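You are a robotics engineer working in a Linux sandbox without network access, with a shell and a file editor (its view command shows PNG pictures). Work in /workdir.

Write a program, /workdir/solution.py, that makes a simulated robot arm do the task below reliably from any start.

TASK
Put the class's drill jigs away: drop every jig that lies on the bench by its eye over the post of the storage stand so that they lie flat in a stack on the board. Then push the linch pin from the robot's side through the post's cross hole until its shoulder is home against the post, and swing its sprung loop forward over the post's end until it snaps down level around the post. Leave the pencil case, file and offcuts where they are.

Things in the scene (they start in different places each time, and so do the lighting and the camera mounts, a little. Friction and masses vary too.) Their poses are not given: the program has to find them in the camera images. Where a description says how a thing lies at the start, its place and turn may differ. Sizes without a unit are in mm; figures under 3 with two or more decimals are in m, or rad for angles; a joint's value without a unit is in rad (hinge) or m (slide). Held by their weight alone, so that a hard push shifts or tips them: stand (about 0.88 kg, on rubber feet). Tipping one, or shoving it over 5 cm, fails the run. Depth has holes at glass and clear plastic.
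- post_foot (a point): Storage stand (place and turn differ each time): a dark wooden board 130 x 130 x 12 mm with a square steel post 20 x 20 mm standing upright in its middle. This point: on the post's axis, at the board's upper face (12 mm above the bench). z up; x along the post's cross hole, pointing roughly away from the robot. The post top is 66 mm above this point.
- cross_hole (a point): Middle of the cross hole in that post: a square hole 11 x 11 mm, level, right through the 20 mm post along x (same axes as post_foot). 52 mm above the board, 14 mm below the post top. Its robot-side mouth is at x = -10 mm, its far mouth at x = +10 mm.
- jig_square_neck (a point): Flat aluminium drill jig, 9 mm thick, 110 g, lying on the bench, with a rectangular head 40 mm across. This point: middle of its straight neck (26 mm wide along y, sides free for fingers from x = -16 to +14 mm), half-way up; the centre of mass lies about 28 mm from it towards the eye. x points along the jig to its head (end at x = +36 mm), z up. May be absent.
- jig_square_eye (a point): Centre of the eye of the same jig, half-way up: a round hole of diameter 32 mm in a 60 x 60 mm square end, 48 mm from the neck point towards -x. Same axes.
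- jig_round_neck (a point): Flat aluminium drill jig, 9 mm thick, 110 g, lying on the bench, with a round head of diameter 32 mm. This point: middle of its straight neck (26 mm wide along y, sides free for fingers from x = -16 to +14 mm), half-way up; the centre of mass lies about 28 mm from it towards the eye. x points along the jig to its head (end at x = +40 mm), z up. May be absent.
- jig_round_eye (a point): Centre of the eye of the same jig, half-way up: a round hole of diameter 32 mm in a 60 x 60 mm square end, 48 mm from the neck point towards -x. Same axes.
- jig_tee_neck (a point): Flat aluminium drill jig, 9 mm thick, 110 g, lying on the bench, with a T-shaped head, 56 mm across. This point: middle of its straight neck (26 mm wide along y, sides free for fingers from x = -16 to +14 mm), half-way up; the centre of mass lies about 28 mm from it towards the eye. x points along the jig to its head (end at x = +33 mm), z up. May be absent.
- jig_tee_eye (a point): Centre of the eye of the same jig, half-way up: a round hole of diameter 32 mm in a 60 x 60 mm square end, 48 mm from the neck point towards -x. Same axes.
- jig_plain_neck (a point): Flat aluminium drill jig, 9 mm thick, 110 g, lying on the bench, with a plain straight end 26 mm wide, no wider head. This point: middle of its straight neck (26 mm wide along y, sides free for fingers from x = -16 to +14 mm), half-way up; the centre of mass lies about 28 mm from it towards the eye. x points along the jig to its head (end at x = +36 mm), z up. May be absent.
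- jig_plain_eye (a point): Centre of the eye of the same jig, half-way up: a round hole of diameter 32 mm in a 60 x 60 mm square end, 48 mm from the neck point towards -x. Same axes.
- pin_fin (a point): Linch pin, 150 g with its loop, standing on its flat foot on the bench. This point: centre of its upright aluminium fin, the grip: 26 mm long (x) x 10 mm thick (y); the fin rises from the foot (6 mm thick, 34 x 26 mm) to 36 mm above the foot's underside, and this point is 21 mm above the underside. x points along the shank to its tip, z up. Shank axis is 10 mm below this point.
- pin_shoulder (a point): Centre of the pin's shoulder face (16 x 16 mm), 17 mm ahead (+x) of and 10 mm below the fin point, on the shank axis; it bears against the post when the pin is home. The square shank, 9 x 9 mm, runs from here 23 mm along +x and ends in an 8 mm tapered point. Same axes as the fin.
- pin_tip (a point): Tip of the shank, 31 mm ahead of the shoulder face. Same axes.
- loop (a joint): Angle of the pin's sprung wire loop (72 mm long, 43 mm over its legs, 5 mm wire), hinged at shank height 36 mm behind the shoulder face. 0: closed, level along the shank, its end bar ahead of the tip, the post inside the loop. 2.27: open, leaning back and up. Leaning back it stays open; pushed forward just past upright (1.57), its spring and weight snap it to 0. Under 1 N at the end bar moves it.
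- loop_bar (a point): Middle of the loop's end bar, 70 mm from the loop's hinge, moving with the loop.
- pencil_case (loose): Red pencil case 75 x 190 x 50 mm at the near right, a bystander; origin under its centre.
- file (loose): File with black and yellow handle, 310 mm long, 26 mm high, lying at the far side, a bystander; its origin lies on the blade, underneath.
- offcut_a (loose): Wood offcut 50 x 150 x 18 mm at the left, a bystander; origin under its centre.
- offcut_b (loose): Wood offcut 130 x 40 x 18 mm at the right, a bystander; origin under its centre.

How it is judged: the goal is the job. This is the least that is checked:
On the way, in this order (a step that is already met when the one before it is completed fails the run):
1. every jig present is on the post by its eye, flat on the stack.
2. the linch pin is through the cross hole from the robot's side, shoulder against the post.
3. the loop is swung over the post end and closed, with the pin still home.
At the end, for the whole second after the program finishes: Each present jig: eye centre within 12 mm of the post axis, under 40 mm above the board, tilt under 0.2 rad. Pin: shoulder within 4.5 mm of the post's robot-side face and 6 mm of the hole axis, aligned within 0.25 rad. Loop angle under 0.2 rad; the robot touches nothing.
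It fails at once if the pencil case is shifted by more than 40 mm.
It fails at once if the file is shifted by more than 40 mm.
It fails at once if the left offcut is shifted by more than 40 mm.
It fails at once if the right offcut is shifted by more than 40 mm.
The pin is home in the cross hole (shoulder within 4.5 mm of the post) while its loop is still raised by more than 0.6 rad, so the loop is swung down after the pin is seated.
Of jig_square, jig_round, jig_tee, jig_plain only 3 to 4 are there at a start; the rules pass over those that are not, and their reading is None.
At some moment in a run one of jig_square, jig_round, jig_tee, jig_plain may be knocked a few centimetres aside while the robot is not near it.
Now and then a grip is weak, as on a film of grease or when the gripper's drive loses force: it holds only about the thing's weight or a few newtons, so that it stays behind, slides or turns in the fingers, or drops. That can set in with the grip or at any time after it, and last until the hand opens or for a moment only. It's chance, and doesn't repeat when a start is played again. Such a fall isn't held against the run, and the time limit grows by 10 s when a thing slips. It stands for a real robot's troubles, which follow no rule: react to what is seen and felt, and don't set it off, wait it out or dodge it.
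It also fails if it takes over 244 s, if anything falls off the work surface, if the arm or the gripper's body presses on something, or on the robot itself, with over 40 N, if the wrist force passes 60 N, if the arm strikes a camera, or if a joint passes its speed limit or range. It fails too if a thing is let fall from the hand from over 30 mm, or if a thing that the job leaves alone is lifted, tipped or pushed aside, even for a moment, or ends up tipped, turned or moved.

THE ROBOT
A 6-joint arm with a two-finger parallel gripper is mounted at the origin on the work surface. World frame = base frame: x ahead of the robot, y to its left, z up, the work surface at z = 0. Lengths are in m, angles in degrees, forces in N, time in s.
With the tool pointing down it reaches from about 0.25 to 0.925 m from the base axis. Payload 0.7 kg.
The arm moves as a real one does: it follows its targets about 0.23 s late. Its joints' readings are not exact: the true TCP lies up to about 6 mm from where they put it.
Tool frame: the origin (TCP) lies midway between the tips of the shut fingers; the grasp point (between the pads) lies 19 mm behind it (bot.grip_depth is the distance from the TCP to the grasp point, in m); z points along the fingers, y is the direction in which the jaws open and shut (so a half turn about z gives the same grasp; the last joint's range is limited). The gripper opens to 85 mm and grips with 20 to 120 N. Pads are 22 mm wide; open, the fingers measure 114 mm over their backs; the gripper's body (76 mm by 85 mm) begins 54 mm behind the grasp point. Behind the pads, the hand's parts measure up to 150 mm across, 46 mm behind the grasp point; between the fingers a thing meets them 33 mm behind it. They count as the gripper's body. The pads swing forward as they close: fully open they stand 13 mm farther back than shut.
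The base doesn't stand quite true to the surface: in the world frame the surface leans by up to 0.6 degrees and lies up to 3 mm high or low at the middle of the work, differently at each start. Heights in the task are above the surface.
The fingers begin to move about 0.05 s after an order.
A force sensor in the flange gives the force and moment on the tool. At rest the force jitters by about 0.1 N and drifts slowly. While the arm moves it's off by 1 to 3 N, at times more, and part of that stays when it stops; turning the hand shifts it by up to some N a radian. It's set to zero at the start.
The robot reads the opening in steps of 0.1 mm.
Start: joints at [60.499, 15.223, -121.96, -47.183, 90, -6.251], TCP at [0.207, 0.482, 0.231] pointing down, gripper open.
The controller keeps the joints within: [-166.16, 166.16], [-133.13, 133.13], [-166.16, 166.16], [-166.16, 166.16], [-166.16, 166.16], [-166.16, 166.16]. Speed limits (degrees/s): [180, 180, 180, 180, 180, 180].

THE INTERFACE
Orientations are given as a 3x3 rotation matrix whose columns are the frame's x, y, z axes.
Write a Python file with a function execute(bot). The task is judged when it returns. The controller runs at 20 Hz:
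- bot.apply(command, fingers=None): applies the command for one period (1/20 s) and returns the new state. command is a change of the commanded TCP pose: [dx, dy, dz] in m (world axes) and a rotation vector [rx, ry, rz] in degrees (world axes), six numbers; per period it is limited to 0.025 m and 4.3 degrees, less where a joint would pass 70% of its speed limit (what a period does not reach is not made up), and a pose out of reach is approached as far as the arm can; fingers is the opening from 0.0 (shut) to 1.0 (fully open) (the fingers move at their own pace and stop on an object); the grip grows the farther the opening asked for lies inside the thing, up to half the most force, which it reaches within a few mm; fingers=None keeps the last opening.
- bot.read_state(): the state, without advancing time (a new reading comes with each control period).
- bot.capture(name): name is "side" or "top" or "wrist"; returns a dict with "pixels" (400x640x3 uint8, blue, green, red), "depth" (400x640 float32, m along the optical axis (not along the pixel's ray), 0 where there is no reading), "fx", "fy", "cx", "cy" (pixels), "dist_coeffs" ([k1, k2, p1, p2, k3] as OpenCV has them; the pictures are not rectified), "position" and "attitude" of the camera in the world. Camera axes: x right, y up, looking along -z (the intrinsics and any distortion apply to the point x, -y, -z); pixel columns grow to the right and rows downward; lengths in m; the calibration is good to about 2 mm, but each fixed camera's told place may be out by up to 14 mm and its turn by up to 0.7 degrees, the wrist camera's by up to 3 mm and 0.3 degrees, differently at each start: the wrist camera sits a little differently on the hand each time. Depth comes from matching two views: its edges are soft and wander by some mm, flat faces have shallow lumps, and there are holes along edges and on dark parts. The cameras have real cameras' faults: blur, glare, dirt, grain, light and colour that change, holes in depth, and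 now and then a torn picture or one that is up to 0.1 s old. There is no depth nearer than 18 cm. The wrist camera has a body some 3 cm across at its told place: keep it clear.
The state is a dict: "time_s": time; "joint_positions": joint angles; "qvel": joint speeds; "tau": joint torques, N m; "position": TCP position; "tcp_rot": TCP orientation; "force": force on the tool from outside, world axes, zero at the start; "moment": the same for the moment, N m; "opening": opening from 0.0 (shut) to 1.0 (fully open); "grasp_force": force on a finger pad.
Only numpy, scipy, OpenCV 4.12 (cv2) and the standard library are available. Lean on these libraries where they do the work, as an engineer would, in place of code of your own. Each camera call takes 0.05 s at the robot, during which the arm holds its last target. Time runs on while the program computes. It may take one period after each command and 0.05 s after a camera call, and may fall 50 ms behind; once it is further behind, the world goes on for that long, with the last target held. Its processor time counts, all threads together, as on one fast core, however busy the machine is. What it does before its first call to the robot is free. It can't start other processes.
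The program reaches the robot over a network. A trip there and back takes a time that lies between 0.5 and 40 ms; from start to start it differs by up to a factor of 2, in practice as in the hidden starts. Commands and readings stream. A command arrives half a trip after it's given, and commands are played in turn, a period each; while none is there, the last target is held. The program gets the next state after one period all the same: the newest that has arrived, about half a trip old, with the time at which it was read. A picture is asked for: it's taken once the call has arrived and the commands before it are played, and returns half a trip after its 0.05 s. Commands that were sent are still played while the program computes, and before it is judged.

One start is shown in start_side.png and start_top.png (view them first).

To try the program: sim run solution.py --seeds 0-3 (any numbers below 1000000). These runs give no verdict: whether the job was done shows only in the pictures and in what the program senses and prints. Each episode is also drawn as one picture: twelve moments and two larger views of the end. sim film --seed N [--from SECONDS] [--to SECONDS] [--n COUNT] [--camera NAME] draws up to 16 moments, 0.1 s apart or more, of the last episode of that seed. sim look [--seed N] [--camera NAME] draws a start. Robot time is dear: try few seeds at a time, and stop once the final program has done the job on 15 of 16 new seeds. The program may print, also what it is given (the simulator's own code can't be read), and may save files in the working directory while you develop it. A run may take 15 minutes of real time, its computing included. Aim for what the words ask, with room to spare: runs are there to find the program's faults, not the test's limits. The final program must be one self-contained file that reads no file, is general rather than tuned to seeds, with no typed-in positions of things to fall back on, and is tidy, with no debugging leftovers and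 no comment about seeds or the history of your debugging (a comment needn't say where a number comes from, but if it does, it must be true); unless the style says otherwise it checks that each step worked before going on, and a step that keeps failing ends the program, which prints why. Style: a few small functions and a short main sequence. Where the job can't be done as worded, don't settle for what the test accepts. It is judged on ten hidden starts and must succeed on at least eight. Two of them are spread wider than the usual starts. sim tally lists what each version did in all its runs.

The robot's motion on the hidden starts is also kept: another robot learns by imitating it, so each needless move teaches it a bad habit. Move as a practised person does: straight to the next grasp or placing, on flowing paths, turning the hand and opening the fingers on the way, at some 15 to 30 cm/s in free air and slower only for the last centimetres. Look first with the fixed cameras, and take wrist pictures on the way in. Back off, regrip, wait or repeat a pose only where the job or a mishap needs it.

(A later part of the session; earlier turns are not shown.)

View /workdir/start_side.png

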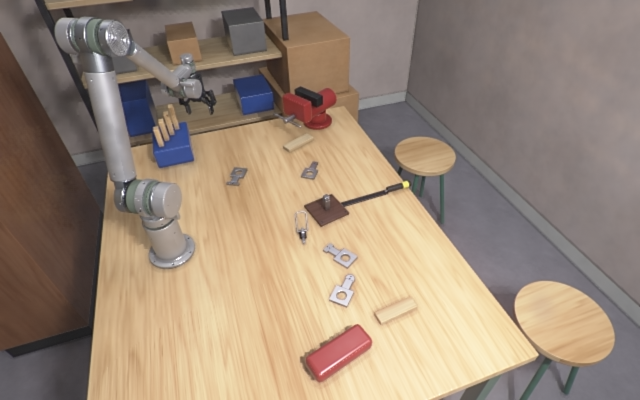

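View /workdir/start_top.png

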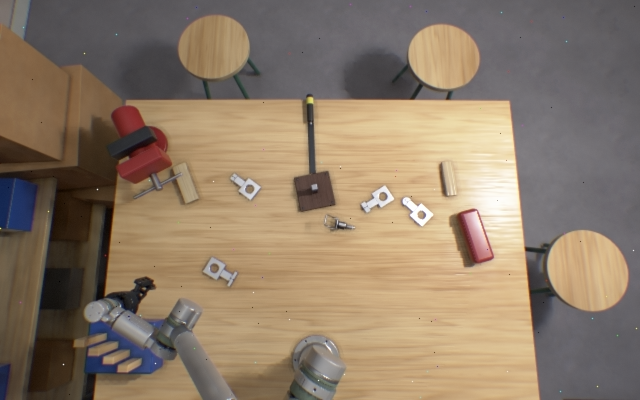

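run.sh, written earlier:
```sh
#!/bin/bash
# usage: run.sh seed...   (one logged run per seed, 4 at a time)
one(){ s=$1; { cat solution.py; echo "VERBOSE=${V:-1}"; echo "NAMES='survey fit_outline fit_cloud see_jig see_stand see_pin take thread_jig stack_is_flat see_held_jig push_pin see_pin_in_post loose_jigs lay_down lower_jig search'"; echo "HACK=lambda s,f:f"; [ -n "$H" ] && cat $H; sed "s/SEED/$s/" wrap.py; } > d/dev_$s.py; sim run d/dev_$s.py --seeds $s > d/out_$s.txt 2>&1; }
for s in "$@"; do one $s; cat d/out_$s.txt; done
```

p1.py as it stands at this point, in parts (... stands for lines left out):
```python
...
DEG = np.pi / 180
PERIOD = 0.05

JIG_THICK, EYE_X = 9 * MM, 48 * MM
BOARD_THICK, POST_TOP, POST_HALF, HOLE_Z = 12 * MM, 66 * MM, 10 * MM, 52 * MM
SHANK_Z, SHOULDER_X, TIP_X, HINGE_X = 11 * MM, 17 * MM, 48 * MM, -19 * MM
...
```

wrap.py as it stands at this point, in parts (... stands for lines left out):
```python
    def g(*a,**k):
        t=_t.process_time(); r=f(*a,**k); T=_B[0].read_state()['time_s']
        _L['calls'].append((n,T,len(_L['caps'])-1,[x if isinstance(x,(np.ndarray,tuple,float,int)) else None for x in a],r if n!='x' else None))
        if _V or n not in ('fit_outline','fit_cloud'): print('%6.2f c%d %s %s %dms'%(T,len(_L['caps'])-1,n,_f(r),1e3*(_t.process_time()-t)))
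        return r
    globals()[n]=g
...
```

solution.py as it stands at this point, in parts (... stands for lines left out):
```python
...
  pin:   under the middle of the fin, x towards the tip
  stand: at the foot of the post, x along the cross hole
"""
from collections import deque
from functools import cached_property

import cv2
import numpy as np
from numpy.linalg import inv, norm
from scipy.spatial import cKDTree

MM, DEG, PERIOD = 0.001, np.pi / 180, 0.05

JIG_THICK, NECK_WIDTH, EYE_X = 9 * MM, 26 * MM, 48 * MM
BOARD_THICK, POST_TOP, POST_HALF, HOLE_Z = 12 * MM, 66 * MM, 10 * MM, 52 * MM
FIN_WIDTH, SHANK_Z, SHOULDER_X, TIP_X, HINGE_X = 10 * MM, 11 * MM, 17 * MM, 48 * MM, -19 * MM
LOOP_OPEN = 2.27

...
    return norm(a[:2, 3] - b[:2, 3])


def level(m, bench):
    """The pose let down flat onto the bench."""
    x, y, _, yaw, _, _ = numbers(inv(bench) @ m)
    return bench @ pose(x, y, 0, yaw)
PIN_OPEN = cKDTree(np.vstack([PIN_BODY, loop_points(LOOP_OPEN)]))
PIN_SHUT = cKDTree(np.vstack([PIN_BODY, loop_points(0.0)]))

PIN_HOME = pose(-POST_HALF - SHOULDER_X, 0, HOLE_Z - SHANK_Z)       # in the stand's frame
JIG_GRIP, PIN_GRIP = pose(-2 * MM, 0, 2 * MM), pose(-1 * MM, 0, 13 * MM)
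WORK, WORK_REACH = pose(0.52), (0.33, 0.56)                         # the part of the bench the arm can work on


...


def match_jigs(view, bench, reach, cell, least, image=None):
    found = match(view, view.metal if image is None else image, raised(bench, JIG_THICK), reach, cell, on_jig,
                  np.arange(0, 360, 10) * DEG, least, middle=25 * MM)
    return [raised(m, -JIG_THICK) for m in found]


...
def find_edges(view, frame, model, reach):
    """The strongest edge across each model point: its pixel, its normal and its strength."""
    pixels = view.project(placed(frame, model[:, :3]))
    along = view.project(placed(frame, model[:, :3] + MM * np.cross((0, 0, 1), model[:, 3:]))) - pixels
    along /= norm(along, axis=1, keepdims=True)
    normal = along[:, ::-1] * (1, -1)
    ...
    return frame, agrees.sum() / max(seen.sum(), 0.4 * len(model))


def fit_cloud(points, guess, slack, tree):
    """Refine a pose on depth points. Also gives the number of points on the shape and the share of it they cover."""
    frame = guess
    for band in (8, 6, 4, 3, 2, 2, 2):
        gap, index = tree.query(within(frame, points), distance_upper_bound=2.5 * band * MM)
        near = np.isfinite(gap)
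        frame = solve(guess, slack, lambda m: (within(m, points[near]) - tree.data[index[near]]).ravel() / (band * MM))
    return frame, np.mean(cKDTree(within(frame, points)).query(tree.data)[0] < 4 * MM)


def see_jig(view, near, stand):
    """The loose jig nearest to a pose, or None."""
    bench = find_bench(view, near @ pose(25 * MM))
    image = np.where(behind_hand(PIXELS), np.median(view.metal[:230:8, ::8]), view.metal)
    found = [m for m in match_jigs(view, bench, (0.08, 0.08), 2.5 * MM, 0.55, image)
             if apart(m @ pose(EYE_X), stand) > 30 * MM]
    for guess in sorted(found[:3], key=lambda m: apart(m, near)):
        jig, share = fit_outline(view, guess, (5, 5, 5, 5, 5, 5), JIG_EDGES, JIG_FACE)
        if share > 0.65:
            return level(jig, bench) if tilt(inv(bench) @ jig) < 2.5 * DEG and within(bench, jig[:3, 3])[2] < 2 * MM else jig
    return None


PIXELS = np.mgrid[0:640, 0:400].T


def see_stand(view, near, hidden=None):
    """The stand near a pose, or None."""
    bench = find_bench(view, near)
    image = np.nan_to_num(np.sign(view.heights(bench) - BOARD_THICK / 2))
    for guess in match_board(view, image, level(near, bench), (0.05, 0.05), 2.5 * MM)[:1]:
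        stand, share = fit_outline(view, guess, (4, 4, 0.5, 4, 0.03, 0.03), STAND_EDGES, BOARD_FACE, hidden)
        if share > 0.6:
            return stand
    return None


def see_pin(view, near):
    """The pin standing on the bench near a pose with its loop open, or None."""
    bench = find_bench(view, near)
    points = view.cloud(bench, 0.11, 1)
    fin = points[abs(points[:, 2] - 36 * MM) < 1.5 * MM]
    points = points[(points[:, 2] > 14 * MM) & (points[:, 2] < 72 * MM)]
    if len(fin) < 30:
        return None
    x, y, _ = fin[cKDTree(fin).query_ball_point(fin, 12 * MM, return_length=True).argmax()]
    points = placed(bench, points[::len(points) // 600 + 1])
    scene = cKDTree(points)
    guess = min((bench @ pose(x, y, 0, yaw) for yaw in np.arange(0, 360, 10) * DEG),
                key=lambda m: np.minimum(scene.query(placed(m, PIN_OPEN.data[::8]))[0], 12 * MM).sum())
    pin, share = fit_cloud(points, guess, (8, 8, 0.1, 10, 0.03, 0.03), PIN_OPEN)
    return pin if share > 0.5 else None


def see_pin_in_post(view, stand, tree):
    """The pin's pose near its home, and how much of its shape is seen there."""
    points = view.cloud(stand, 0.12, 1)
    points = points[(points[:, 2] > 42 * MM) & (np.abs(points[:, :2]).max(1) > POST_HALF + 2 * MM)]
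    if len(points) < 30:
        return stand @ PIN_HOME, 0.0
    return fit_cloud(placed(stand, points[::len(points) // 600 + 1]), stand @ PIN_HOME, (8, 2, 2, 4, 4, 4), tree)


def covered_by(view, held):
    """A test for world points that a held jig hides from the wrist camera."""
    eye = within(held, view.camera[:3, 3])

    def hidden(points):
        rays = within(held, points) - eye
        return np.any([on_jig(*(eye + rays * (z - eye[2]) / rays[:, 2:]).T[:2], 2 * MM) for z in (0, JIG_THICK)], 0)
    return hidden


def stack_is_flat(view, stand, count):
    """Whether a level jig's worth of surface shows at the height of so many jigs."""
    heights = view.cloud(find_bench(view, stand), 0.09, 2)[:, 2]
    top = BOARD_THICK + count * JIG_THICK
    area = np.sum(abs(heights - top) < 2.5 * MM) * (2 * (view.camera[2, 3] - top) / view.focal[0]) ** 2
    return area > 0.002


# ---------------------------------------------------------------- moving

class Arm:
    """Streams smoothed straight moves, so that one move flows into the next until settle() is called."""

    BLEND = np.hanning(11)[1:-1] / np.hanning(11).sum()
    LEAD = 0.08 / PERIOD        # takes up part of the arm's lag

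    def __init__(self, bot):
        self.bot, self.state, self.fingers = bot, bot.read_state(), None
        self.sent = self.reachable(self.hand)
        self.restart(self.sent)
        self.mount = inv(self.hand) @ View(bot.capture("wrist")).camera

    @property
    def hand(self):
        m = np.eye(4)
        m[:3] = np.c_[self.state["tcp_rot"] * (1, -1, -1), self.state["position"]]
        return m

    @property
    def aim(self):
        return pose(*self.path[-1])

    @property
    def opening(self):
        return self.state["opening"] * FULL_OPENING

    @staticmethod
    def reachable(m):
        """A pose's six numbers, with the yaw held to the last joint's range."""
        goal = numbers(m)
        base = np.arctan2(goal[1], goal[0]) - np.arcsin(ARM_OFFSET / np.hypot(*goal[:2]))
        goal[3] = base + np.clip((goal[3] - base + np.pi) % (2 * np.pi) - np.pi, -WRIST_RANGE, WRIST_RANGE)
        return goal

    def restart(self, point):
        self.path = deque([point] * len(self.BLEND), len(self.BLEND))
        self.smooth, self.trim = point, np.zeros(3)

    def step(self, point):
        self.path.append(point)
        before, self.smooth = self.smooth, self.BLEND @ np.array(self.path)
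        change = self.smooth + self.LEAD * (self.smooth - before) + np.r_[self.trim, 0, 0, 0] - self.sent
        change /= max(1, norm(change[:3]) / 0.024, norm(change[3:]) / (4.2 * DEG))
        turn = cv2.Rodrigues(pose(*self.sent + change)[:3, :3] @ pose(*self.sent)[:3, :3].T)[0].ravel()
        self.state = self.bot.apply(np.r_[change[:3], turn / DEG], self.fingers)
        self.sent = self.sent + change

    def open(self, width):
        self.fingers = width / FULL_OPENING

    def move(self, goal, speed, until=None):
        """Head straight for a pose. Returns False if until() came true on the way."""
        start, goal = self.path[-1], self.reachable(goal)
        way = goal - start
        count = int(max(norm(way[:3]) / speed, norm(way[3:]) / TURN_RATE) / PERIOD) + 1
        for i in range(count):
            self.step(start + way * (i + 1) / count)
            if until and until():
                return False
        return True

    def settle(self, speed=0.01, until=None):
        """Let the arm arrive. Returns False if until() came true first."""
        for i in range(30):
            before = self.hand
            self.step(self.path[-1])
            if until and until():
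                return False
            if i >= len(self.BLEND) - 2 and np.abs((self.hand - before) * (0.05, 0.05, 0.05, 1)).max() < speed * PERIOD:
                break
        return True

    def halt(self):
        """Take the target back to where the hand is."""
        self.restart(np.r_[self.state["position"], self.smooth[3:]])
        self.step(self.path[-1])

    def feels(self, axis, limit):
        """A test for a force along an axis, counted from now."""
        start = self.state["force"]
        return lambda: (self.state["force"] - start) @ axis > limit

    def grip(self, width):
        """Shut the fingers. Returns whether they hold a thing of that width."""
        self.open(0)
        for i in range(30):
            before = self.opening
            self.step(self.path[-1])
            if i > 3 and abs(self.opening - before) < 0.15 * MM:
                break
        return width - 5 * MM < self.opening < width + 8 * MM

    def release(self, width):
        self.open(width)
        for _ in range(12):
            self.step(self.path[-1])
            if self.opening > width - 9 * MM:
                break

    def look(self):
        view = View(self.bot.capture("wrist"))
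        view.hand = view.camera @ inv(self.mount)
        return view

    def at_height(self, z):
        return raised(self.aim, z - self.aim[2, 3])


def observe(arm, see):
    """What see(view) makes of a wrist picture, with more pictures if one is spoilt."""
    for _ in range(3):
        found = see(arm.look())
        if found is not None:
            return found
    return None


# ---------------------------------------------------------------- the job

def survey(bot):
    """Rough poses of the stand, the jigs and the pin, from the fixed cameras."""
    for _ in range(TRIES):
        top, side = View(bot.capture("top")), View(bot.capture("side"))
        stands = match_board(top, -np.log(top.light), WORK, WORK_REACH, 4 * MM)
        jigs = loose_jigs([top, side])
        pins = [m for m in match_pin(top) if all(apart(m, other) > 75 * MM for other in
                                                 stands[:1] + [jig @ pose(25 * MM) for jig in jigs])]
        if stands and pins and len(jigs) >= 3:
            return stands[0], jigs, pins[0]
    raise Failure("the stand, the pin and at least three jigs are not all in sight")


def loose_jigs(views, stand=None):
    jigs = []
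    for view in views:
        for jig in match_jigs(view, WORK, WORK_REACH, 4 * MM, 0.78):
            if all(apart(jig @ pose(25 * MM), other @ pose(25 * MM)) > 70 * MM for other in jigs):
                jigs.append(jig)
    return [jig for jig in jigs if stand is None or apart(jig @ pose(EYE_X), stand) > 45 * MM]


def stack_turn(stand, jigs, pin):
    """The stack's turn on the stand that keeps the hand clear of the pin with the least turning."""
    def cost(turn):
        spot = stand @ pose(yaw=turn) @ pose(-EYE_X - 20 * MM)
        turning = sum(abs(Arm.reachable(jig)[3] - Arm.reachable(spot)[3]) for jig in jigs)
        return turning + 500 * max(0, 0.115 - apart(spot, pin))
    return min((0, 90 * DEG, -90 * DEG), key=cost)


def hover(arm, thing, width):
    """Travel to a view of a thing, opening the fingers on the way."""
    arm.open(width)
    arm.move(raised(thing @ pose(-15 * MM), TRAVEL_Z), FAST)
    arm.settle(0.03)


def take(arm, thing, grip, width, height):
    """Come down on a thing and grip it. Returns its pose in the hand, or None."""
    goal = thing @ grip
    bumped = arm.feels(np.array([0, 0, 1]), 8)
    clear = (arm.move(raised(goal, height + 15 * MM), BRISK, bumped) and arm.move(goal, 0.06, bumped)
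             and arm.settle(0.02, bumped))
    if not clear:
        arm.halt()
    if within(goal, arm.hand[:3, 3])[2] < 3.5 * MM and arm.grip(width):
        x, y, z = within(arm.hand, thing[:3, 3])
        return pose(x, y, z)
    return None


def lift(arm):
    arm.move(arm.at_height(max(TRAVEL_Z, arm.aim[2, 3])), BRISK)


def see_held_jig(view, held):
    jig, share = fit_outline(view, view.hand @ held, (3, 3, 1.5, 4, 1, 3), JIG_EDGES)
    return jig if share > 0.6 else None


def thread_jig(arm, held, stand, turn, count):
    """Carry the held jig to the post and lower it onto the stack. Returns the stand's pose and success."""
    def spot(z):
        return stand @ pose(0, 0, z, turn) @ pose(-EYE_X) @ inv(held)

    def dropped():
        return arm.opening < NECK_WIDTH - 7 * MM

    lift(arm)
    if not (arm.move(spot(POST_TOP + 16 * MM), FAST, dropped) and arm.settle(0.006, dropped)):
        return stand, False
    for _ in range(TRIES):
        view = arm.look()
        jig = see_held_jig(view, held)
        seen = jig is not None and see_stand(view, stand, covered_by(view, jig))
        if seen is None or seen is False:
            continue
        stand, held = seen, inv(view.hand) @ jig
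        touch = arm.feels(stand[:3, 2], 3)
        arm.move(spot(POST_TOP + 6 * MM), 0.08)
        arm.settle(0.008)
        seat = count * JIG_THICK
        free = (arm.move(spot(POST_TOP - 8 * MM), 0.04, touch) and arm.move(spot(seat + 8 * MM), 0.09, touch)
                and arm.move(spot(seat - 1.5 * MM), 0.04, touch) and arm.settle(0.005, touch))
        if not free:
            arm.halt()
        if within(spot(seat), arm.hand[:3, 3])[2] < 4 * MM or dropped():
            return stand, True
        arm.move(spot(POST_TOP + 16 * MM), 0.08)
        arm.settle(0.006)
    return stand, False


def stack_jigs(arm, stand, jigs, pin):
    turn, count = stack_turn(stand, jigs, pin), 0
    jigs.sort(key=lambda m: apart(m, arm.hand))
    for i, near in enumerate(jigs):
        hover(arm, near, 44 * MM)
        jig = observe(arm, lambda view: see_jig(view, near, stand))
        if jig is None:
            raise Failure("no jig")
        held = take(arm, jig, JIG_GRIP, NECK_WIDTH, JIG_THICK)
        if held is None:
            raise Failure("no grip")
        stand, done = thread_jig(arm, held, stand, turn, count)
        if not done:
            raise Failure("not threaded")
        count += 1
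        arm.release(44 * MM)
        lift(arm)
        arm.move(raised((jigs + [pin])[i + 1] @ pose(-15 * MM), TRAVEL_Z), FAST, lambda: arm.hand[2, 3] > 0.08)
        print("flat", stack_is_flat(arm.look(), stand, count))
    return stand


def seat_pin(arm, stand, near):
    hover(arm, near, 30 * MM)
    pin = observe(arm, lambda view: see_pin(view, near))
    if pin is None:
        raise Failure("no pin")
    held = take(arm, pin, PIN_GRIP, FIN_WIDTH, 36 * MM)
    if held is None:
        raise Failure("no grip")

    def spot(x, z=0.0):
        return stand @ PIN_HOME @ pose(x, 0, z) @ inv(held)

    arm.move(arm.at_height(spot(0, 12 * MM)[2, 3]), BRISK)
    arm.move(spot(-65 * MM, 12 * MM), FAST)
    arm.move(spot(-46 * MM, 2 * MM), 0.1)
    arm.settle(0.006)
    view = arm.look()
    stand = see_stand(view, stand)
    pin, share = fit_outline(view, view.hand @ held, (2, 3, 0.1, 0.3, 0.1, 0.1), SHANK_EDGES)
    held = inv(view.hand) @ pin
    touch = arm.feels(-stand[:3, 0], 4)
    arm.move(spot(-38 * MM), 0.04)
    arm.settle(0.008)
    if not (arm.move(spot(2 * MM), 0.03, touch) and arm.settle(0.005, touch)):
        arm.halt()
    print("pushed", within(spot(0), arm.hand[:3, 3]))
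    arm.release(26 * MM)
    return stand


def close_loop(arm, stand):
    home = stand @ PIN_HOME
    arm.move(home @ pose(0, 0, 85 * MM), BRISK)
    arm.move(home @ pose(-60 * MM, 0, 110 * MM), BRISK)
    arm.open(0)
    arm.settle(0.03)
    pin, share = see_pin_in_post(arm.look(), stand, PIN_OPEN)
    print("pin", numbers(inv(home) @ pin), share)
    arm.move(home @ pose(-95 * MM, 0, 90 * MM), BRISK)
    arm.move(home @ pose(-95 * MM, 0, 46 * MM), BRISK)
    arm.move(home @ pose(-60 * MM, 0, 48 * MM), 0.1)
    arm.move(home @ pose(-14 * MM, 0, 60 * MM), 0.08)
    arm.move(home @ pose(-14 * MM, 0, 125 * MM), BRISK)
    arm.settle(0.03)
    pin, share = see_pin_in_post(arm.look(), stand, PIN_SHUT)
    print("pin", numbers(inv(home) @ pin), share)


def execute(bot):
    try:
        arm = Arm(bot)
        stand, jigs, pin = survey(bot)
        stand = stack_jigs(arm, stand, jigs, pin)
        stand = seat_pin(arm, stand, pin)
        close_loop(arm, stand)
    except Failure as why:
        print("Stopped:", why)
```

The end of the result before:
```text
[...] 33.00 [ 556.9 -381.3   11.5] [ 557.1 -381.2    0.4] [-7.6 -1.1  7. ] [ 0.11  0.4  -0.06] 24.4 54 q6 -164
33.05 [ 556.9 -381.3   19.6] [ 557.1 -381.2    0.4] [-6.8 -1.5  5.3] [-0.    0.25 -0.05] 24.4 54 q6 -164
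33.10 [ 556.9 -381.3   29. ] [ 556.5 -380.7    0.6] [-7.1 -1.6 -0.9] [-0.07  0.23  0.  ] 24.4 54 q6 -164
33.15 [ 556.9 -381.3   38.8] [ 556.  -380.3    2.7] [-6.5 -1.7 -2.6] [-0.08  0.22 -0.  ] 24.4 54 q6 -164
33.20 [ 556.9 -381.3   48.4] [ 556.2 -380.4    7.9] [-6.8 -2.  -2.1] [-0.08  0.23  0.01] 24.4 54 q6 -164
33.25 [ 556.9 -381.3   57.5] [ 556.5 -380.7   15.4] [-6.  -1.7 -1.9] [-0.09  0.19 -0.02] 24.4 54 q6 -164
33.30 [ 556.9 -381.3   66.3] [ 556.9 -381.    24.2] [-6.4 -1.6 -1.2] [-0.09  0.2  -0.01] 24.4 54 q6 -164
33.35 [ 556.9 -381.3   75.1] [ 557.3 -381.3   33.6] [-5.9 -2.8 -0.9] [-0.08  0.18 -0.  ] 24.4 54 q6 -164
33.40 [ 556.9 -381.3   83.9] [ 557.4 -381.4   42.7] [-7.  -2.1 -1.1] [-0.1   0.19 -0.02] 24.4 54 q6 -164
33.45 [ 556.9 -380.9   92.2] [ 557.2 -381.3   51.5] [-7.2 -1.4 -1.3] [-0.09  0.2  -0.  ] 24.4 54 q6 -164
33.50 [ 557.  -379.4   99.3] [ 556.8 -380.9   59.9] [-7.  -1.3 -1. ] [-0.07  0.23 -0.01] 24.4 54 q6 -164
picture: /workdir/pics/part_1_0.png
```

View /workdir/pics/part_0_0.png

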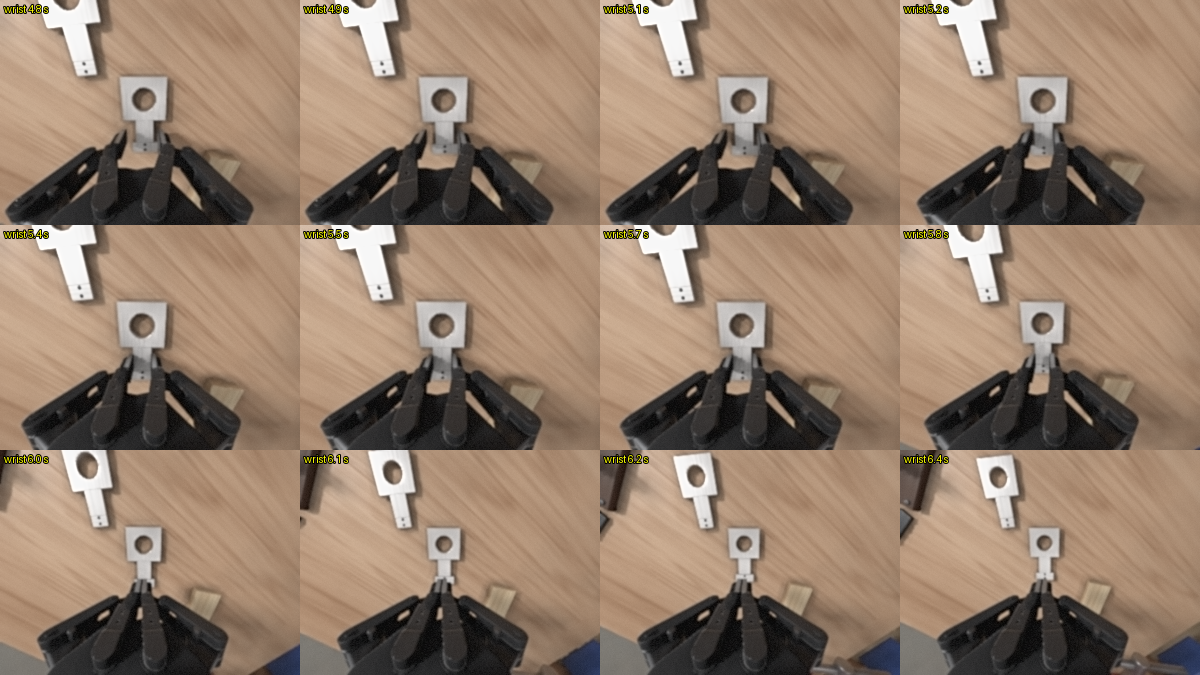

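```bash
cd /workdir; python3 - <<'E'
s=open('solution.py').read()
head=s[:s.index('def fit_cloud')]
head=head.replace("JIG_GRIP, PIN_GRIP = pose(-2 * MM, 0, 2 * MM), pose(-1 * MM, 0, 13 * MM)\n",'''PIXELS = np.mgrid[0:640, 0:400].T
''')
head=head.replace("from collections import deque\n","from collections import deque, namedtuple\n").replace("from functools import cached_property\n","from functools import cached_property\nfrom types import SimpleNamespace\n")
head=head.replace('''def level(m, bench):
''','''def lies_on(m, bench):
    return tilt(inv(bench) @ m) < 4 * DEG and abs(within(bench, m[:3, 3])[2]) < 2.5 * MM


def level(m, bench):
''')
head=head.replace('''PIN_HOME = ''','''# grip: the hand's pose on it; width: between the pads; opening: on the way in; height: of the gripped part;
# standoff: how far behind it the hand looks from; hang: how far it can hang below the fingers
Kind = namedtuple("Kind", "grip width opening height standoff hang")
JIG = Kind(pose(-3 * MM, 0, 2 * MM), 26 * MM, 42 * MM, JIG_THICK, 15 * MM, 80 * MM)
PIN = Kind(pose(-1 * MM, 0, 13 * MM), 10 * MM, 30 * MM, 36 * MM, 45 * MM, 30 * MM)

PIN_HOME = ''')
head=head.replace("JIG_THICK, NECK_WIDTH, EYE_X = 9 * MM, 26 * MM, 48 * MM","JIG_THICK, EYE_X = 9 * MM, 48 * MM").replace("FIN_WIDTH, SHANK_Z, SHOULDER_X, TIP_X, HINGE_X = 10 * MM, ","SHANK_Z, SHOULDER_X, TIP_X, HINGE_X = ")
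head=head.replace("TRIES = 4","TRIES = 5")
tail='''def fit_cloud(points, guess, slack, tree):
    """Refine a pose on depth points. Also gives the share of the shape that they cover."""
    frame = guess
    for band in (8, 6, 4, 3, 2, 2, 2):
        gap, index = tree.query(within(frame, points), distance_upper_bound=2.5 * band * MM)
        near = np.isfinite(gap)
        frame = solve(guess, slack, lambda m: (within(m, points[near]) - tree.data[index[near]]).ravel() / (band * MM))
    return frame, coverage(points, frame, tree.data)


def coverage(points, frame, shape):
    return np.mean(cKDTree(points).query(placed(frame, shape))[0] < 4 * MM)


def thinned(points, count):
    return points[::len(points) // count + 1]


def jig_guesses(view, bench):
    """Rough jig poses: first flat on the bench by colour, then on whatever planes show above it."""
    image = np.where(behind_hand(PIXELS), np.median(view.metal[:230:8, ::8]), view.metal)
    found = match_jigs(view, bench, (0.08, 0.08), 2.5 * MM, 0.55, image)
    yield from sorted(found[:3], key=lambda m: apart(m @ pose(25 * MM), bench))
    points = view.cloud(bench, 0.12, 2)
    points = placed(bench, thinned(points[points[:, 2] > 4 * MM], 1500))
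    for _ in range(5):
        if len(points) < 50:
            return
        planes = []
        for patch in cKDTree(points).query(thinned(points, 60), 25)[1]:
            centre = points[patch].mean(0)
            normal = np.linalg.svd(points[patch] - centre)[2][2]
            normal *= np.sign(normal[2])
            planes.append(pose(*centre, 0, -np.arcsin(normal[1]), np.arcsin(normal[0])))
        plane = max(planes, key=lambda m: np.sum(abs(within(m, points)[:, 2]) < 1.5 * MM))
        on_plane = abs(within(plane, points)[:, 2]) < 2.5 * MM
        plane = plane @ pose(*np.median(within(plane, points[on_plane]), 0))
        image = (abs(view.heights(plane)) < 3 * MM).astype(np.float32)
        yield from match(view, image, plane, (0.06, 0.06), 2.5 * MM, on_jig, np.arange(0, 360, 10) * DEG, 0.5,
                         middle=25 * MM)[:1] @ pose(z=-JIG_THICK) if on_plane.any() else []
        points = points[~on_plane]


def see_jig(view, near, site):
    """A jig near a pose that is not yet in the stack, or None."""
    bench = find_bench(view, near @ pose(25 * MM))
    for guess in jig_guesses(view, bench):
        jig, share = fit_outline(view, guess, (5, 5, 5, 5, 5, 5), JIG_EDGES, JIG_FACE)
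        eye = within(site.stand, placed(jig, (EYE_X, 0, 0)))
        if share > 0.65 and (norm(eye[:2]) > 30 * MM or eye[2] > (site.count - 0.5) * JIG_THICK):
            return level(jig, bench) if lies_on(jig, bench) else jig
    return None


def see_held_jig(view, held):
    """The jig in the fingers, unless it has slipped far from where it was gripped."""
    fits = []
    for yaw, pitch in ((0, 0), (7, 0), (-7, 0), (0, 8)):
        guess = view.hand @ held @ pose(yaw=yaw * DEG, pitch=pitch * DEG)
        fits.append(fit_outline(view, guess, (3, 3, 1.5, 4, 1, 3), JIG_EDGES))
        if fits[-1][1] > 0.85:
            break
    jig, share = max(fits, key=lambda fit: fit[1])
    return jig if share > 0.6 and tilt(inv(view.hand) @ jig) < 12 * DEG else None


def see_stand(view, near, hidden=None):
    """The stand near a pose, or None."""
    bench = find_bench(view, near)
    image = np.nan_to_num(np.sign(view.heights(bench) - BOARD_THICK / 2))
    guesses = match_board(view, image, level(near, bench), (0.05, 0.05), 2.5 * MM)[:1]
    for guess in guesses + [raised(level(near, bench), BOARD_THICK)]:
        stand, share = fit_outline(view, guess, (4, 4, 0.5, 4, 0.03, 0.03), STAND_EDGES, BOARD_FACE, hidden)
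        if share > 0.6:
            return stand
    return None


def see_pin(view, near, site):
    """The pin near a pose, about upright and with its loop open, or None."""
    bench = find_bench(view, near)
    points = placed(bench, view.cloud(bench, 0.11, 1))
    points = thinned(off_stand(points[within(bench, points)[:, 2] > 14 * MM], site), 700)
    if len(points) < 100:
        return None
    scene, shape = cKDTree(points), thinned(PIN_OPEN.data, 40)
    turns = [bench @ pose(yaw=yaw) for yaw in np.arange(0, 360, 15) * DEG]
    fins = thinned(points, 60)
    reach = np.array([(shape - (0, 0, PIN.height)) @ m[:3, :3].T for m in turns])
    gaps = np.minimum(scene.query(fins[:, None, None] + reach, distance_upper_bound=15 * MM)[0], 15 * MM).sum(-1)
    for i, j in np.transpose(np.unravel_index(gaps.argsort(None)[:6], gaps.shape)):
        guess = pose(*fins[i] - bench[:3, 3]) @ turns[j] @ pose(z=-PIN.height)
        pin, share = fit_cloud(points, guess, (10, 10, 10, 15, 15, 15), PIN_OPEN)
        if share > 0.52:
            return fit_cloud(points, level(pin, bench), (3, 3, 0.01, 3, 0.01, 0.01), PIN_OPEN)[0] if lies_on(pin, bench) else pin
    return None


def off_stand(points, site):
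    """The points that are on neither the post nor the stack."""
    x, y, z = within(site.stand @ pose(yaw=site.turn) @ pose(-EYE_X), points).T
    post = (np.maximum(abs(x - EYE_X), abs(y)) < POST_HALF + 3 * MM) & (z < POST_TOP + 4 * MM)
    stack = (on_jig(x, y, 6 * MM) | (np.hypot(x - EYE_X, y) < 20 * MM)) & (z < site.count * JIG_THICK + 3 * MM)
    return points[~post & ~stack]


def covered_by(view, jig):
    """A test for the world points that a held jig hides from the wrist camera."""
    lens = within(jig, view.camera[:3, 3])

    def hidden(points):
        rays = within(jig, points) - lens
        crossings = (lens + rays * (z - lens[2]) / rays[:, 2:] for z in (0, JIG_THICK))
        return np.any([on_jig(p[:, 0], p[:, 1], 2 * MM) for p in crossings], 0)
    return hidden


def stack_is_flat(view, stand, count):
    """Whether the post has level metal all round it at the height of so many jigs."""
    bench = level(stand, find_bench(view, stand))
    points = view.cloud(bench, 36 * MM, 2)
    points = points[np.hypot(points[:, 0], points[:, 1]) > 17 * MM]
    flat = points[abs(points[:, 2] - BOARD_THICK - count * JIG_THICK) < 2.5 * MM]
    sectors = np.histogram(np.arctan2(flat[:, 1], flat[:, 0]), 12, (-np.pi, np.pi))[0]
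    return np.sum(sectors > 8) >= 9


def is_home(pin, stand):
    x, y, z = within(stand @ PIN_HOME, placed(pin, (SHOULDER_X, 0, SHANK_Z))) - (SHOULDER_X, 0, SHANK_Z)
    return abs(x) < 2.5 * MM and np.hypot(y, z) < 4 * MM


def loop_is_shut(view, site):
    """Whether the pin shows at home with its loop lying level round the post."""
    stand = see_stand(view, site.stand)
    if stand is None:
        return False
    site.stand = stand
    points = thinned(off_stand(placed(stand, view.cloud(stand, 60 * MM, 1)), site), 3000)
    points = thinned(points[within(stand, points)[:, 2] > HOLE_Z - 8 * MM], 700)
    if len(points) < 50:
        return False
    pin, _ = fit_cloud(points, stand @ PIN_HOME, (4, 2, 2, 3, 3, 3), PIN_SHUT)
    return is_home(pin, stand) and coverage(points, pin, loop_points(0.0)) > 0.6


# ---------------------------------------------------------------- moving

class Arm:
    """Streams smoothed straight moves, so that one move flows into the next until settle() is called."""

    BLEND = np.hanning(11)[1:-1] / np.hanning(11).sum()
    LEAD = 0.08 / PERIOD        # takes up part of the arm's lag

    def __init__(self, bot):
        self.bot, self.state, self.fingers = bot, bot.read_state(), None
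        self.forces = deque([self.state["force"]], 4)
        self.sent = self.reachable(self.hand)
        self.restart(self.sent)
        self.mount = inv(self.hand) @ View(bot.capture("wrist")).camera

    @property
    def hand(self):
        m = np.eye(4)
        m[:3] = np.c_[self.state["tcp_rot"] * (1, -1, -1), self.state["position"]]
        return m

    @property
    def aim(self):
        return pose(*self.path[-1])

    @property
    def opening(self):
        return self.state["opening"] * FULL_OPENING

    @staticmethod
    def reachable(m):
        """A pose's six numbers, with the yaw held to the last joint's range."""
        goal = numbers(m)
        base = np.arctan2(goal[1], goal[0]) - np.arcsin(ARM_OFFSET / np.hypot(*goal[:2]))
        goal[3] = base + np.clip((goal[3] - base + np.pi) % (2 * np.pi) - np.pi, -WRIST_RANGE, WRIST_RANGE)
        return goal

    def restart(self, point):
        self.path, self.smooth = deque([point] * len(self.BLEND), len(self.BLEND)), point

    def step(self, point):
        self.path.append(point)
        before, self.smooth = self.smooth, self.BLEND @ np.array(self.path)
        change = self.smooth + self.LEAD * (self.smooth - before) - self.sent
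        change /= max(1, norm(change[:3]) / 0.024, norm(change[3:]) / (4.2 * DEG))
        turn = cv2.Rodrigues(pose(*self.sent + change)[:3, :3] @ pose(*self.sent)[:3, :3].T)[0].ravel()
        self.state = self.bot.apply(np.r_[change[:3], turn / DEG], self.fingers)
        self.sent = self.sent + change
        self.forces.append(self.state["force"])

    def move(self, goal, speed, until=None):
        """Head straight for a pose. Returns False if until() came true on the way."""
        start = self.path[-1]
        way = self.reachable(goal) - start
        count = int(np.ceil(max(norm(way[:3]) / speed, norm(way[3:]) / TURN_RATE) / PERIOD - 1e-6))
        for i in range(count):
            self.step(start + way * (i + 1) / count)
            if until and until():
                return False
        return True

    def rise(self, z, until=None):
        return self.move(raised(self.aim, max(z - self.aim[2, 3], 0)), BRISK, until)

    def settle(self, speed, until=None):
        """Let the arm arrive and slow to a speed. Returns False if until() came true first."""
        for _ in range(30):
            before = self.hand
            self.step(self.path[-1])
            if until and until():
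                return False
            arrived = np.allclose(self.path[2], self.path[-1])
            if arrived and np.abs((self.hand - before) * (0.05, 0.05, 0.05, 1)).max() < speed * PERIOD:
                break
        return True

    def halt(self):
        """Take the target back to where the hand is."""
        self.restart(np.r_[self.state["position"], self.smooth[3:]])
        self.step(self.path[-1])

    def feels(self, axis, limit):
        """A test for a force along an axis, counted from now because the sensor drifts."""
        start = self.state["force"]
        return lambda: (self.state["force"] - start) @ axis > limit

    def jolted(self):
        return norm(self.forces[-1] - self.forces[0]) > 8

    def holds(self, kind):
        return kind.width - 6 * MM < self.opening < kind.width + 8 * MM

    def holds_firmly(self, kind):
        return self.holds(kind) and self.state["grasp_force"] > 25

    def open(self, width):
        self.fingers = width / FULL_OPENING

    def grip(self):
        self.open(0)
        for i in range(30):
            before = self.opening
            self.step(self.path[-1])
            if i > 3 and abs(self.opening - before) < 0.15 * MM:
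                break

    def release(self, kind):
        self.open(kind.opening)
        for _ in range(12):
            self.step(self.path[-1])
            if self.opening > kind.width + 5 * MM:
                break

    def look(self):
        view = View(self.bot.capture("wrist"))
        view.hand = view.camera @ inv(self.mount)
        return view


# ---------------------------------------------------------------- handling

def observe(arm, see):
    """What see(view) makes of a wrist picture, with further pictures in case one is spoilt."""
    for _ in range(3):
        found = see(arm.look())
        if found is not None and found is not False:
            return found
    return None


def viewpoint(thing, kind):
    x, y, z, yaw, _, _ = numbers(thing)
    return pose(x, y, max(z, 0) + TRAVEL_Z, yaw) @ pose(-kind.standoff)


def locate(arm, near, kind, see):
    """Travel to a thing, opening the fingers on the way, and return its exact pose or None."""
    for _ in range(3):
        arm.open(kind.opening)
        arm.rise(TRAVEL_Z)
        arm.move(viewpoint(near, kind), FAST)
        arm.settle(0.03)
        found = observe(arm, lambda view: see(view, near))
        if found is None:
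            return None
        near, rest = found, Arm.reachable(viewpoint(found, kind)) - arm.path[-1]
        if norm(rest[:2]) < 55 * MM and abs(rest[3]) < 30 * DEG:
            break
    return near


def take(arm, thing, kind):
    """Come down on a thing and grip it. Returns its pose in the hand, or None."""
    goal = thing @ kind.grip
    bumped = arm.feels(UP, 8)
    if not (arm.move(goal @ pose(z=kind.height + 12 * MM), BRISK, bumped) and arm.move(goal, 0.07, bumped)
            and arm.settle(0.025, bumped)):
        arm.halt()
    if within(goal, arm.hand[:3, 3])[2] < 3.5 * MM:
        arm.grip()
        if arm.holds(kind):
            return pose(*within(arm.hand, thing[:3, 3]))
    arm.release(kind)
    return None


def give_up_grip(arm, origin, kind):
    """After a slip, lay the thing back where it came from if it is still held. Returns about where it is."""
    arm.halt()
    if arm.holds(kind):
        goal = origin @ kind.grip
        height = arm.hand[2, 3] - goal[2, 3]
        hang = min(height, kind.hang)
        above = goal @ pose(0.7 * hang if kind is JIG else 0)     # so that a hanging jig is drawn out flat
        if (arm.move(raised(above, height), BRISK, lambda: not arm.holds(kind))
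                and arm.move(raised(above, hang), BRISK, lambda: not arm.holds(kind))):
            arm.settle(0.05)
            arm.open(kind.width - 1 * MM)
            pressed = arm.feels(UP, 14)
            if not (arm.move(raised(goal, 1 * MM), 0.05, pressed) and arm.settle(0.01, pressed)):
                arm.halt()
    x, y, _, yaw, _, _ = numbers(arm.hand)
    arm.release(kind)
    return pose(x, y, 0, yaw)


def fixed_views(arm):
    return [View(arm.bot.capture(name)) for name in ("top", "side")]


def stand_back(arm):
    """Clear the fixed cameras' view of the bench."""
    arm.rise(TRAVEL_Z)
    arm.move(pose(0.3, 0, 0.25, np.clip(arm.path[-1][3], -90 * DEG, 90 * DEG)), FAST)
    arm.settle(0.03)


# ---------------------------------------------------------------- the jigs

def loose_jigs(views, stand=None):
    jigs = []
    for view in views:
        for jig in match_jigs(view, WORK, WORK_REACH, 4 * MM, 0.78):
            if all(apart(jig @ pose(25 * MM), other @ pose(25 * MM)) > 70 * MM for other in jigs):
                jigs.append(jig)
    return [jig for jig in jigs if stand is None or apart(jig @ pose(EYE_X), stand) > 70 * MM]


def stack_turn(stand, jigs, pin):
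    """The stack's turn on the stand that keeps the hand clear of the pin with the least turning."""
    def cost(turn):
        spot = stand @ pose(yaw=turn) @ pose(-EYE_X - 20 * MM)
        turning = sum(abs(Arm.reachable(jig)[3] - Arm.reachable(spot)[3]) for jig in jigs)
        return turning + 500 * max(0, 0.115 - apart(spot, pin))
    return min((0, 90 * DEG, -90 * DEG), key=cost)


def on_post(site, z):
    """A jig's pose with its eye on the post, z above the board."""
    return site.stand @ pose(0, 0, z, site.turn) @ pose(-EYE_X)


def align_jig(arm, site, held):
    """Bring the held jig over the post. Returns its pose in the hand as seen there, or None if it slips."""
    def trouble():
        return not arm.holds_firmly(JIG) or (arm.hand[2, 3] > 0.06 and arm.jolted())

    if not (arm.rise(TRAVEL_Z, trouble) and arm.move(on_post(site, POST_TOP + 17 * MM) @ inv(held), FAST, trouble)
            and arm.settle(0.007, trouble)):
        return None

    def see(view):
        jig = see_held_jig(view, held)
        stand = None if jig is None else see_stand(view, site.stand, covered_by(view, jig))
        return None if stand is None else (stand, inv(view.hand) @ jig)

    seen = observe(arm, see)
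    if seen is None:
        return None
    site.stand, held = seen
    entry = on_post(site, POST_TOP + 8 * MM) @ inv(held)
    correction = apart(entry, arm.aim)
    arm.move(entry, 0.07)
    if correction > 3 * MM:
        arm.settle(0.02)
    return held


def lower_jig(arm, site, held):
    """Slide the held jig down the post. Returns False if it stops well short of the stack."""
    seat = site.count * JIG_THICK
    touch = arm.feels(UP, 4)

    def stop():
        return touch() or not arm.holds(JIG)

    legs = ((POST_TOP - 6 * MM, 0.04), (seat + 5 * MM, 0.1), (seat, 0.03))
    if not (all(arm.move(on_post(site, z) @ inv(held), speed, stop) for z, speed in legs if z < within(
            site.stand, (arm.aim @ held)[:3, 3])[2]) and arm.settle(0.015, stop)):
        arm.halt()
    return not arm.holds(JIG) or within(site.stand, (arm.hand @ held)[:3, 3])[2] < seat + 15 * MM


def thread_jig(arm, site, jig, held):
    """Put the held jig on the stack and let go. Returns about where it is."""
    threaded = apart(jig @ pose(EYE_X), site.stand) < 10 * MM
    for attempt in range(3):
        if not (threaded and attempt == 0):
            held = align_jig(arm, site, held)
        if held is None:
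            break
        if lower_jig(arm, site, held):
            arm.release(JIG)
            return on_post(site, site.count * JIG_THICK)
    return give_up_grip(arm, jig, JIG)


def stack_has_grown(arm, site, onward):
    """Check the stack while rising and setting off onward, and stop for a good look only if in doubt."""
    height = site.stand[2, 3] + site.count * JIG_THICK + 62 * MM
    arm.rise(max(TRAVEL_Z, height + 20 * MM))
    arm.move(onward, FAST, lambda: arm.hand[2, 3] > height)
    if stack_is_flat(arm.look(), site.stand, site.count + 1):
        return True
    arm.move(viewpoint(on_post(site, site.count * JIG_THICK), JIG), BRISK)
    arm.settle(0.02)
    return observe(arm, lambda view: stack_is_flat(view, site.stand, site.count + 1))


def stack_jig(arm, site, near, others, onward):
    """Move one jig from the bench to the stack."""
    for _ in range(TRIES):
        jig = locate(arm, near, JIG, lambda view, near: see_jig(view, near, site))
        if jig is None:
            stand_back(arm)
            strays = [m for m in loose_jigs(fixed_views(arm), site.stand) if all(apart(m, o) > 30 * MM for o in others)]
            near = min(strays, key=lambda m: apart(m, near), default=on_post(site, 0))
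            continue
        held = take(arm, jig, JIG)
        near = jig if held is None else thread_jig(arm, site, jig, held)
        if apart(near @ pose(EYE_X), site.stand) < 40 * MM and stack_has_grown(arm, site, onward):
            site.count += 1
            return
    raise Failure(f"jig {site.count + 1} could not be found, or would not go onto the post")


def stack_jigs(arm, site, jigs, pin):
    while jigs:
        jigs.sort(key=lambda m: apart(m, arm.hand))
        while jigs:
            near = jigs.pop(0)
            stack_jig(arm, site, near, jigs, viewpoint(jigs[0], JIG) if jigs else viewpoint(pin, PIN))
        if site.count < 4:
            arm.open(PIN.opening)
            arm.move(viewpoint(pin, PIN), FAST)
            arm.settle(0.1)
            jigs = loose_jigs([View(arm.bot.capture("top"))], site.stand)


# ---------------------------------------------------------------- the pin

def on_hole_axis(site, x, z=0.0):
    """The pin's pose x short of home and z above the hole."""
    return site.stand @ PIN_HOME @ pose(-x, 0, z)


def align_pin(arm, site, held):
    """Bring the held pin to the hole's mouth. Returns its pose in the hand as seen there, or None if it slips."""
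    def trouble():
        return not arm.holds_firmly(PIN) or (arm.hand[2, 3] > 0.05 and arm.jolted())

    ahead = on_hole_axis(site, 52 * MM, 12 * MM) @ inv(held)
    beside = within(ahead, arm.aim[:3, 3])[0] > -10 * MM and abs(within(ahead, arm.aim[:3, 3])[1]) > 20 * MM
    if not (arm.rise(ahead[2, 3], trouble) and (not beside or arm.move(ahead @ pose(-25 * MM), FAST, trouble))
            and arm.move(ahead, BRISK, trouble) and arm.settle(0.007, trouble)):
        return None

    def see(view):
        stand = see_stand(view, site.stand)
        pin, share = fit_outline(view, view.hand @ held, (2, 3, 0.1, 0.3, 0.1, 0.1), SHANK_EDGES)
        return None if stand is None or share < 0.5 else (stand, inv(view.hand) @ pin)

    seen = observe(arm, see)
    if seen is None:
        return None
    site.stand, held = seen
    arm.move(on_hole_axis(site, 42 * MM) @ inv(held), 0.05)
    return held


def push_pin(arm, site, held):
    """Push the held pin along the hole until it is stopped. Returns how far it is from home."""
    def gap():
        return -within(site.stand @ PIN_HOME, (arm.hand @ held)[:3, 3])[0]

    touch = arm.feels(-site.stand[:3, 0], 4)

    def stop():
        return touch() or not arm.holds(PIN)

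    legs = [(x, speed) for x, speed in ((22 * MM, 0.03), (4 * MM, 0.04), (-1.5 * MM, 0.012)) if x < gap()]
    if not (all(arm.move(on_hole_axis(site, x) @ inv(held), speed, stop) for x, speed in legs)
            and arm.settle(0.003, stop)):
        arm.halt()
    return gap()


def insert_pin(arm, site, pin, held):
    """Put the held pin through the post and let go. Returns about where it is."""
    x, y, z = within(site.stand @ PIN_HOME, pin[:3, 3])
    started = x > -28 * MM and np.hypot(y, z) < 15 * MM
    for attempt in range(2):
        if not (started and attempt == 0):
            held = align_pin(arm, site, held)
        if held is None:
            break
        gap = push_pin(arm, site, held)
        if gap < 12 * MM or not arm.holds(PIN):
            arm.release(PIN)
            arm.rise(arm.aim[2, 3] + 70 * MM)
            return on_hole_axis(site, gap)
        arm.move(on_hole_axis(site, 45 * MM) @ inv(held), 0.06)
    return give_up_grip(arm, site.pin_place, PIN)


def seat_pin(arm, site, near):
    """Move the pin into the cross hole. Returns its pose there."""
    def see(view, near):
        if apart(near, site.stand) < 80 * MM:
            stand = see_stand(view, site.stand)
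            site.stand = site.stand if stand is None else stand
        return see_pin(view, near, site)

    for _ in range(TRIES + 1):
        pin = locate(arm, near, PIN, see)
        if pin is None:
            stand_back(arm)
            near = next(iter(find_pins(fixed_views(arm)[0], [site.stand])), on_hole_axis(site, 50 * MM, -HOLE_Z))
            continue
        if is_home(pin, site.stand):
            return pin
        if apart(pin, site.stand) > 0.11:
            site.pin_place = pin
        held = take(arm, pin, PIN)
        near = pin if held is None else insert_pin(arm, site, pin, held)
    raise Failure("the pin could not be found upright, or would not go home in the cross hole")


def close_loop(arm, site, pin):
    """Swing the loop over with the shut fingers. They rise with its end bar, which would jam on a level push."""
    home = pose(0, 0, pin[2, 3] - on_hole_axis(site, 0)[2, 3]) @ on_hole_axis(site, 0)
    arm.open(0)
    for x, z, speed in ((-95, 88, BRISK), (-95, 22, BRISK), (-70, 56, 0.07), (-50, 65, 0.09), (-14, 66, 0.09),
                        (-20, 120, BRISK)):
        if not arm.move(home @ pose(x * MM, 0, z * MM), speed, arm.jolted):
            arm.halt()
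            arm.rise(home[2, 3] + 120 * MM)
            break
    arm.settle(0.02)
    return observe(arm, lambda view: loop_is_shut(view, site))


# ---------------------------------------------------------------- the job

def find_pins(view, others):
    return [m for m in match_pin(view) if all(apart(m, other) > 75 * MM for other in others)]


def survey(arm):
    """Rough poses of the stand, the jigs and the pin, from the fixed cameras."""
    for _ in range(TRIES):
        views = fixed_views(arm)
        jigs = loose_jigs(views)
        for view in views:
            stands = match_board(view, -np.log(view.light), WORK, WORK_REACH, 4 * MM)[:1]
            pins = find_pins(view, stands + [jig @ pose(25 * MM) for jig in jigs])
            if stands and pins and jigs:
                return stands[0], jigs, pins[0]
    raise Failure("the stand, the jigs and the pin are not all in sight")


def execute(bot):
    try:
        arm = Arm(bot)
        stand, jigs, pin = survey(arm)
        site = SimpleNamespace(stand=stand, turn=stack_turn(stand, jigs, pin), count=0, pin_place=pin)
        stack_jigs(arm, site, jigs, pin)
        for _ in range(3):
            pin = seat_pin(arm, site, pin)
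            if close_loop(arm, site, pin):
                print(f"Done: {site.count} jigs stacked, pin home, loop shut.")
                return
        raise Failure("the loop would not close")
    except Failure as why:
        print("Stopped:", why)
'''
tail=tail.replace('''        yield from match(view, image, plane, (0.06, 0.06), 2.5 * MM, on_jig, np.arange(0, 360, 10) * DEG, 0.5,
                         middle=25 * MM)[:1] @ pose(z=-JIG_THICK) if on_plane.any() else []
''','''        yield from match_jigs(view, plane @ pose(z=-JIG_THICK), (0.06, 0.06), 2.5 * MM, 0.5, image)[:1]
''')
head=head.replace('''    found = match(view, view.metal if image is None else image, raised(bench, JIG_THICK), reach''','''    found = match(view, view.metal if image is None else image, bench @ pose(z=JIG_THICK), reach''').replace("return [raised(m, -JIG_THICK) for m in found]","return [m @ pose(z=-JIG_THICK) for m in found]")
head=head.replace("MM, DEG, PERIOD = 0.001, np.pi / 180, 0.05\n","MM, DEG, PERIOD = 0.001, np.pi / 180, 0.05\nUP = np.array([0, 0, 1])\n").replace("np.cross((0, 0, 1), ","np.cross(UP, ")
open('solution.py','w').write(head+tail)
E
sed -i "s/NAMES='[^']*'/NAMES='survey fit_outline fit_cloud see_jig see_stand see_pin take thread_jig stack_is_flat see_held_jig push_pin lower_jig give_up_grip stand_back loop_is_shut is_home insert_pin coverage'/" run.sh
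sed -i "s/not in ('fit_outline','fit_cloud')/not in ('fit_outline','fit_cloud','coverage')/" wrap.py
cat > t5.py <<'E'
exec(open('solution.py').read())
import pickle,time
np.set_printoptions(suppress=True,linewidth=150)
U=[1e3,1e3,1e3,1/DEG,1/DEG,1/DEG]
N=lambda m:None if m is None else (numbers(m)*U).round(1)
L=pickle.load(open('d/run_0.pkl','rb'));V=[View(c) for c in L['caps']]
st=pose(.5795,-.0108,.0119,7*DEG);site=SimpleNamespace(stand=st,turn=-90*DEG,count=4)
for i,n in((5,1),(8,2),(8,1),(8,3),(17,4),(18,4)): print(stack_is_flat(V[i],st,n))
t=time.time();print(N(see_pin(V[15],pose(.44,.047),site)),time.time()-t)
site.stand=see_stand(V[17],st);print(N(site.stand))
p=see_pin(V[17],st@PIN_HOME,site);print(N(p),is_home(p,site.stand))
print(loop_is_shut(V[17],site),loop_is_shut(V[18],site),N(site.stand))
site.count=0
t=time.time();print([N(g) for g in jig_guesses(V[3],find_bench(V[3],pose(.55,.3)))],time.time()-t)
F=np.array([s[3]['force'] for s in L['steps']]);print(np.percentile(norm(F[3:]-F[:-3],axis=1),[50,90,95]))
E
python3 t5.py
```

```text
True
True
False
False
True
True
[427.1  47.8   0.9 -15.2   0.5   0.6] 0.05214834213256836
[576.5  -9.4  11.4   7.    0.6   0.8]
[550.9 -14.7  49.6   4.6  -0.5  -3.9] True
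False True [579.9  -9.4  11.8   7.    0.6   0.8]
[array([ 564.2,  316.1,    1.5, -140. ,   -0.1,    0.3]), array([ 562.9,  314.6,    1.5, -140. ,   -0.2,   -0.1])] 0.05166792869567871
[1.01795306 2.48674706 5.08563571]
```

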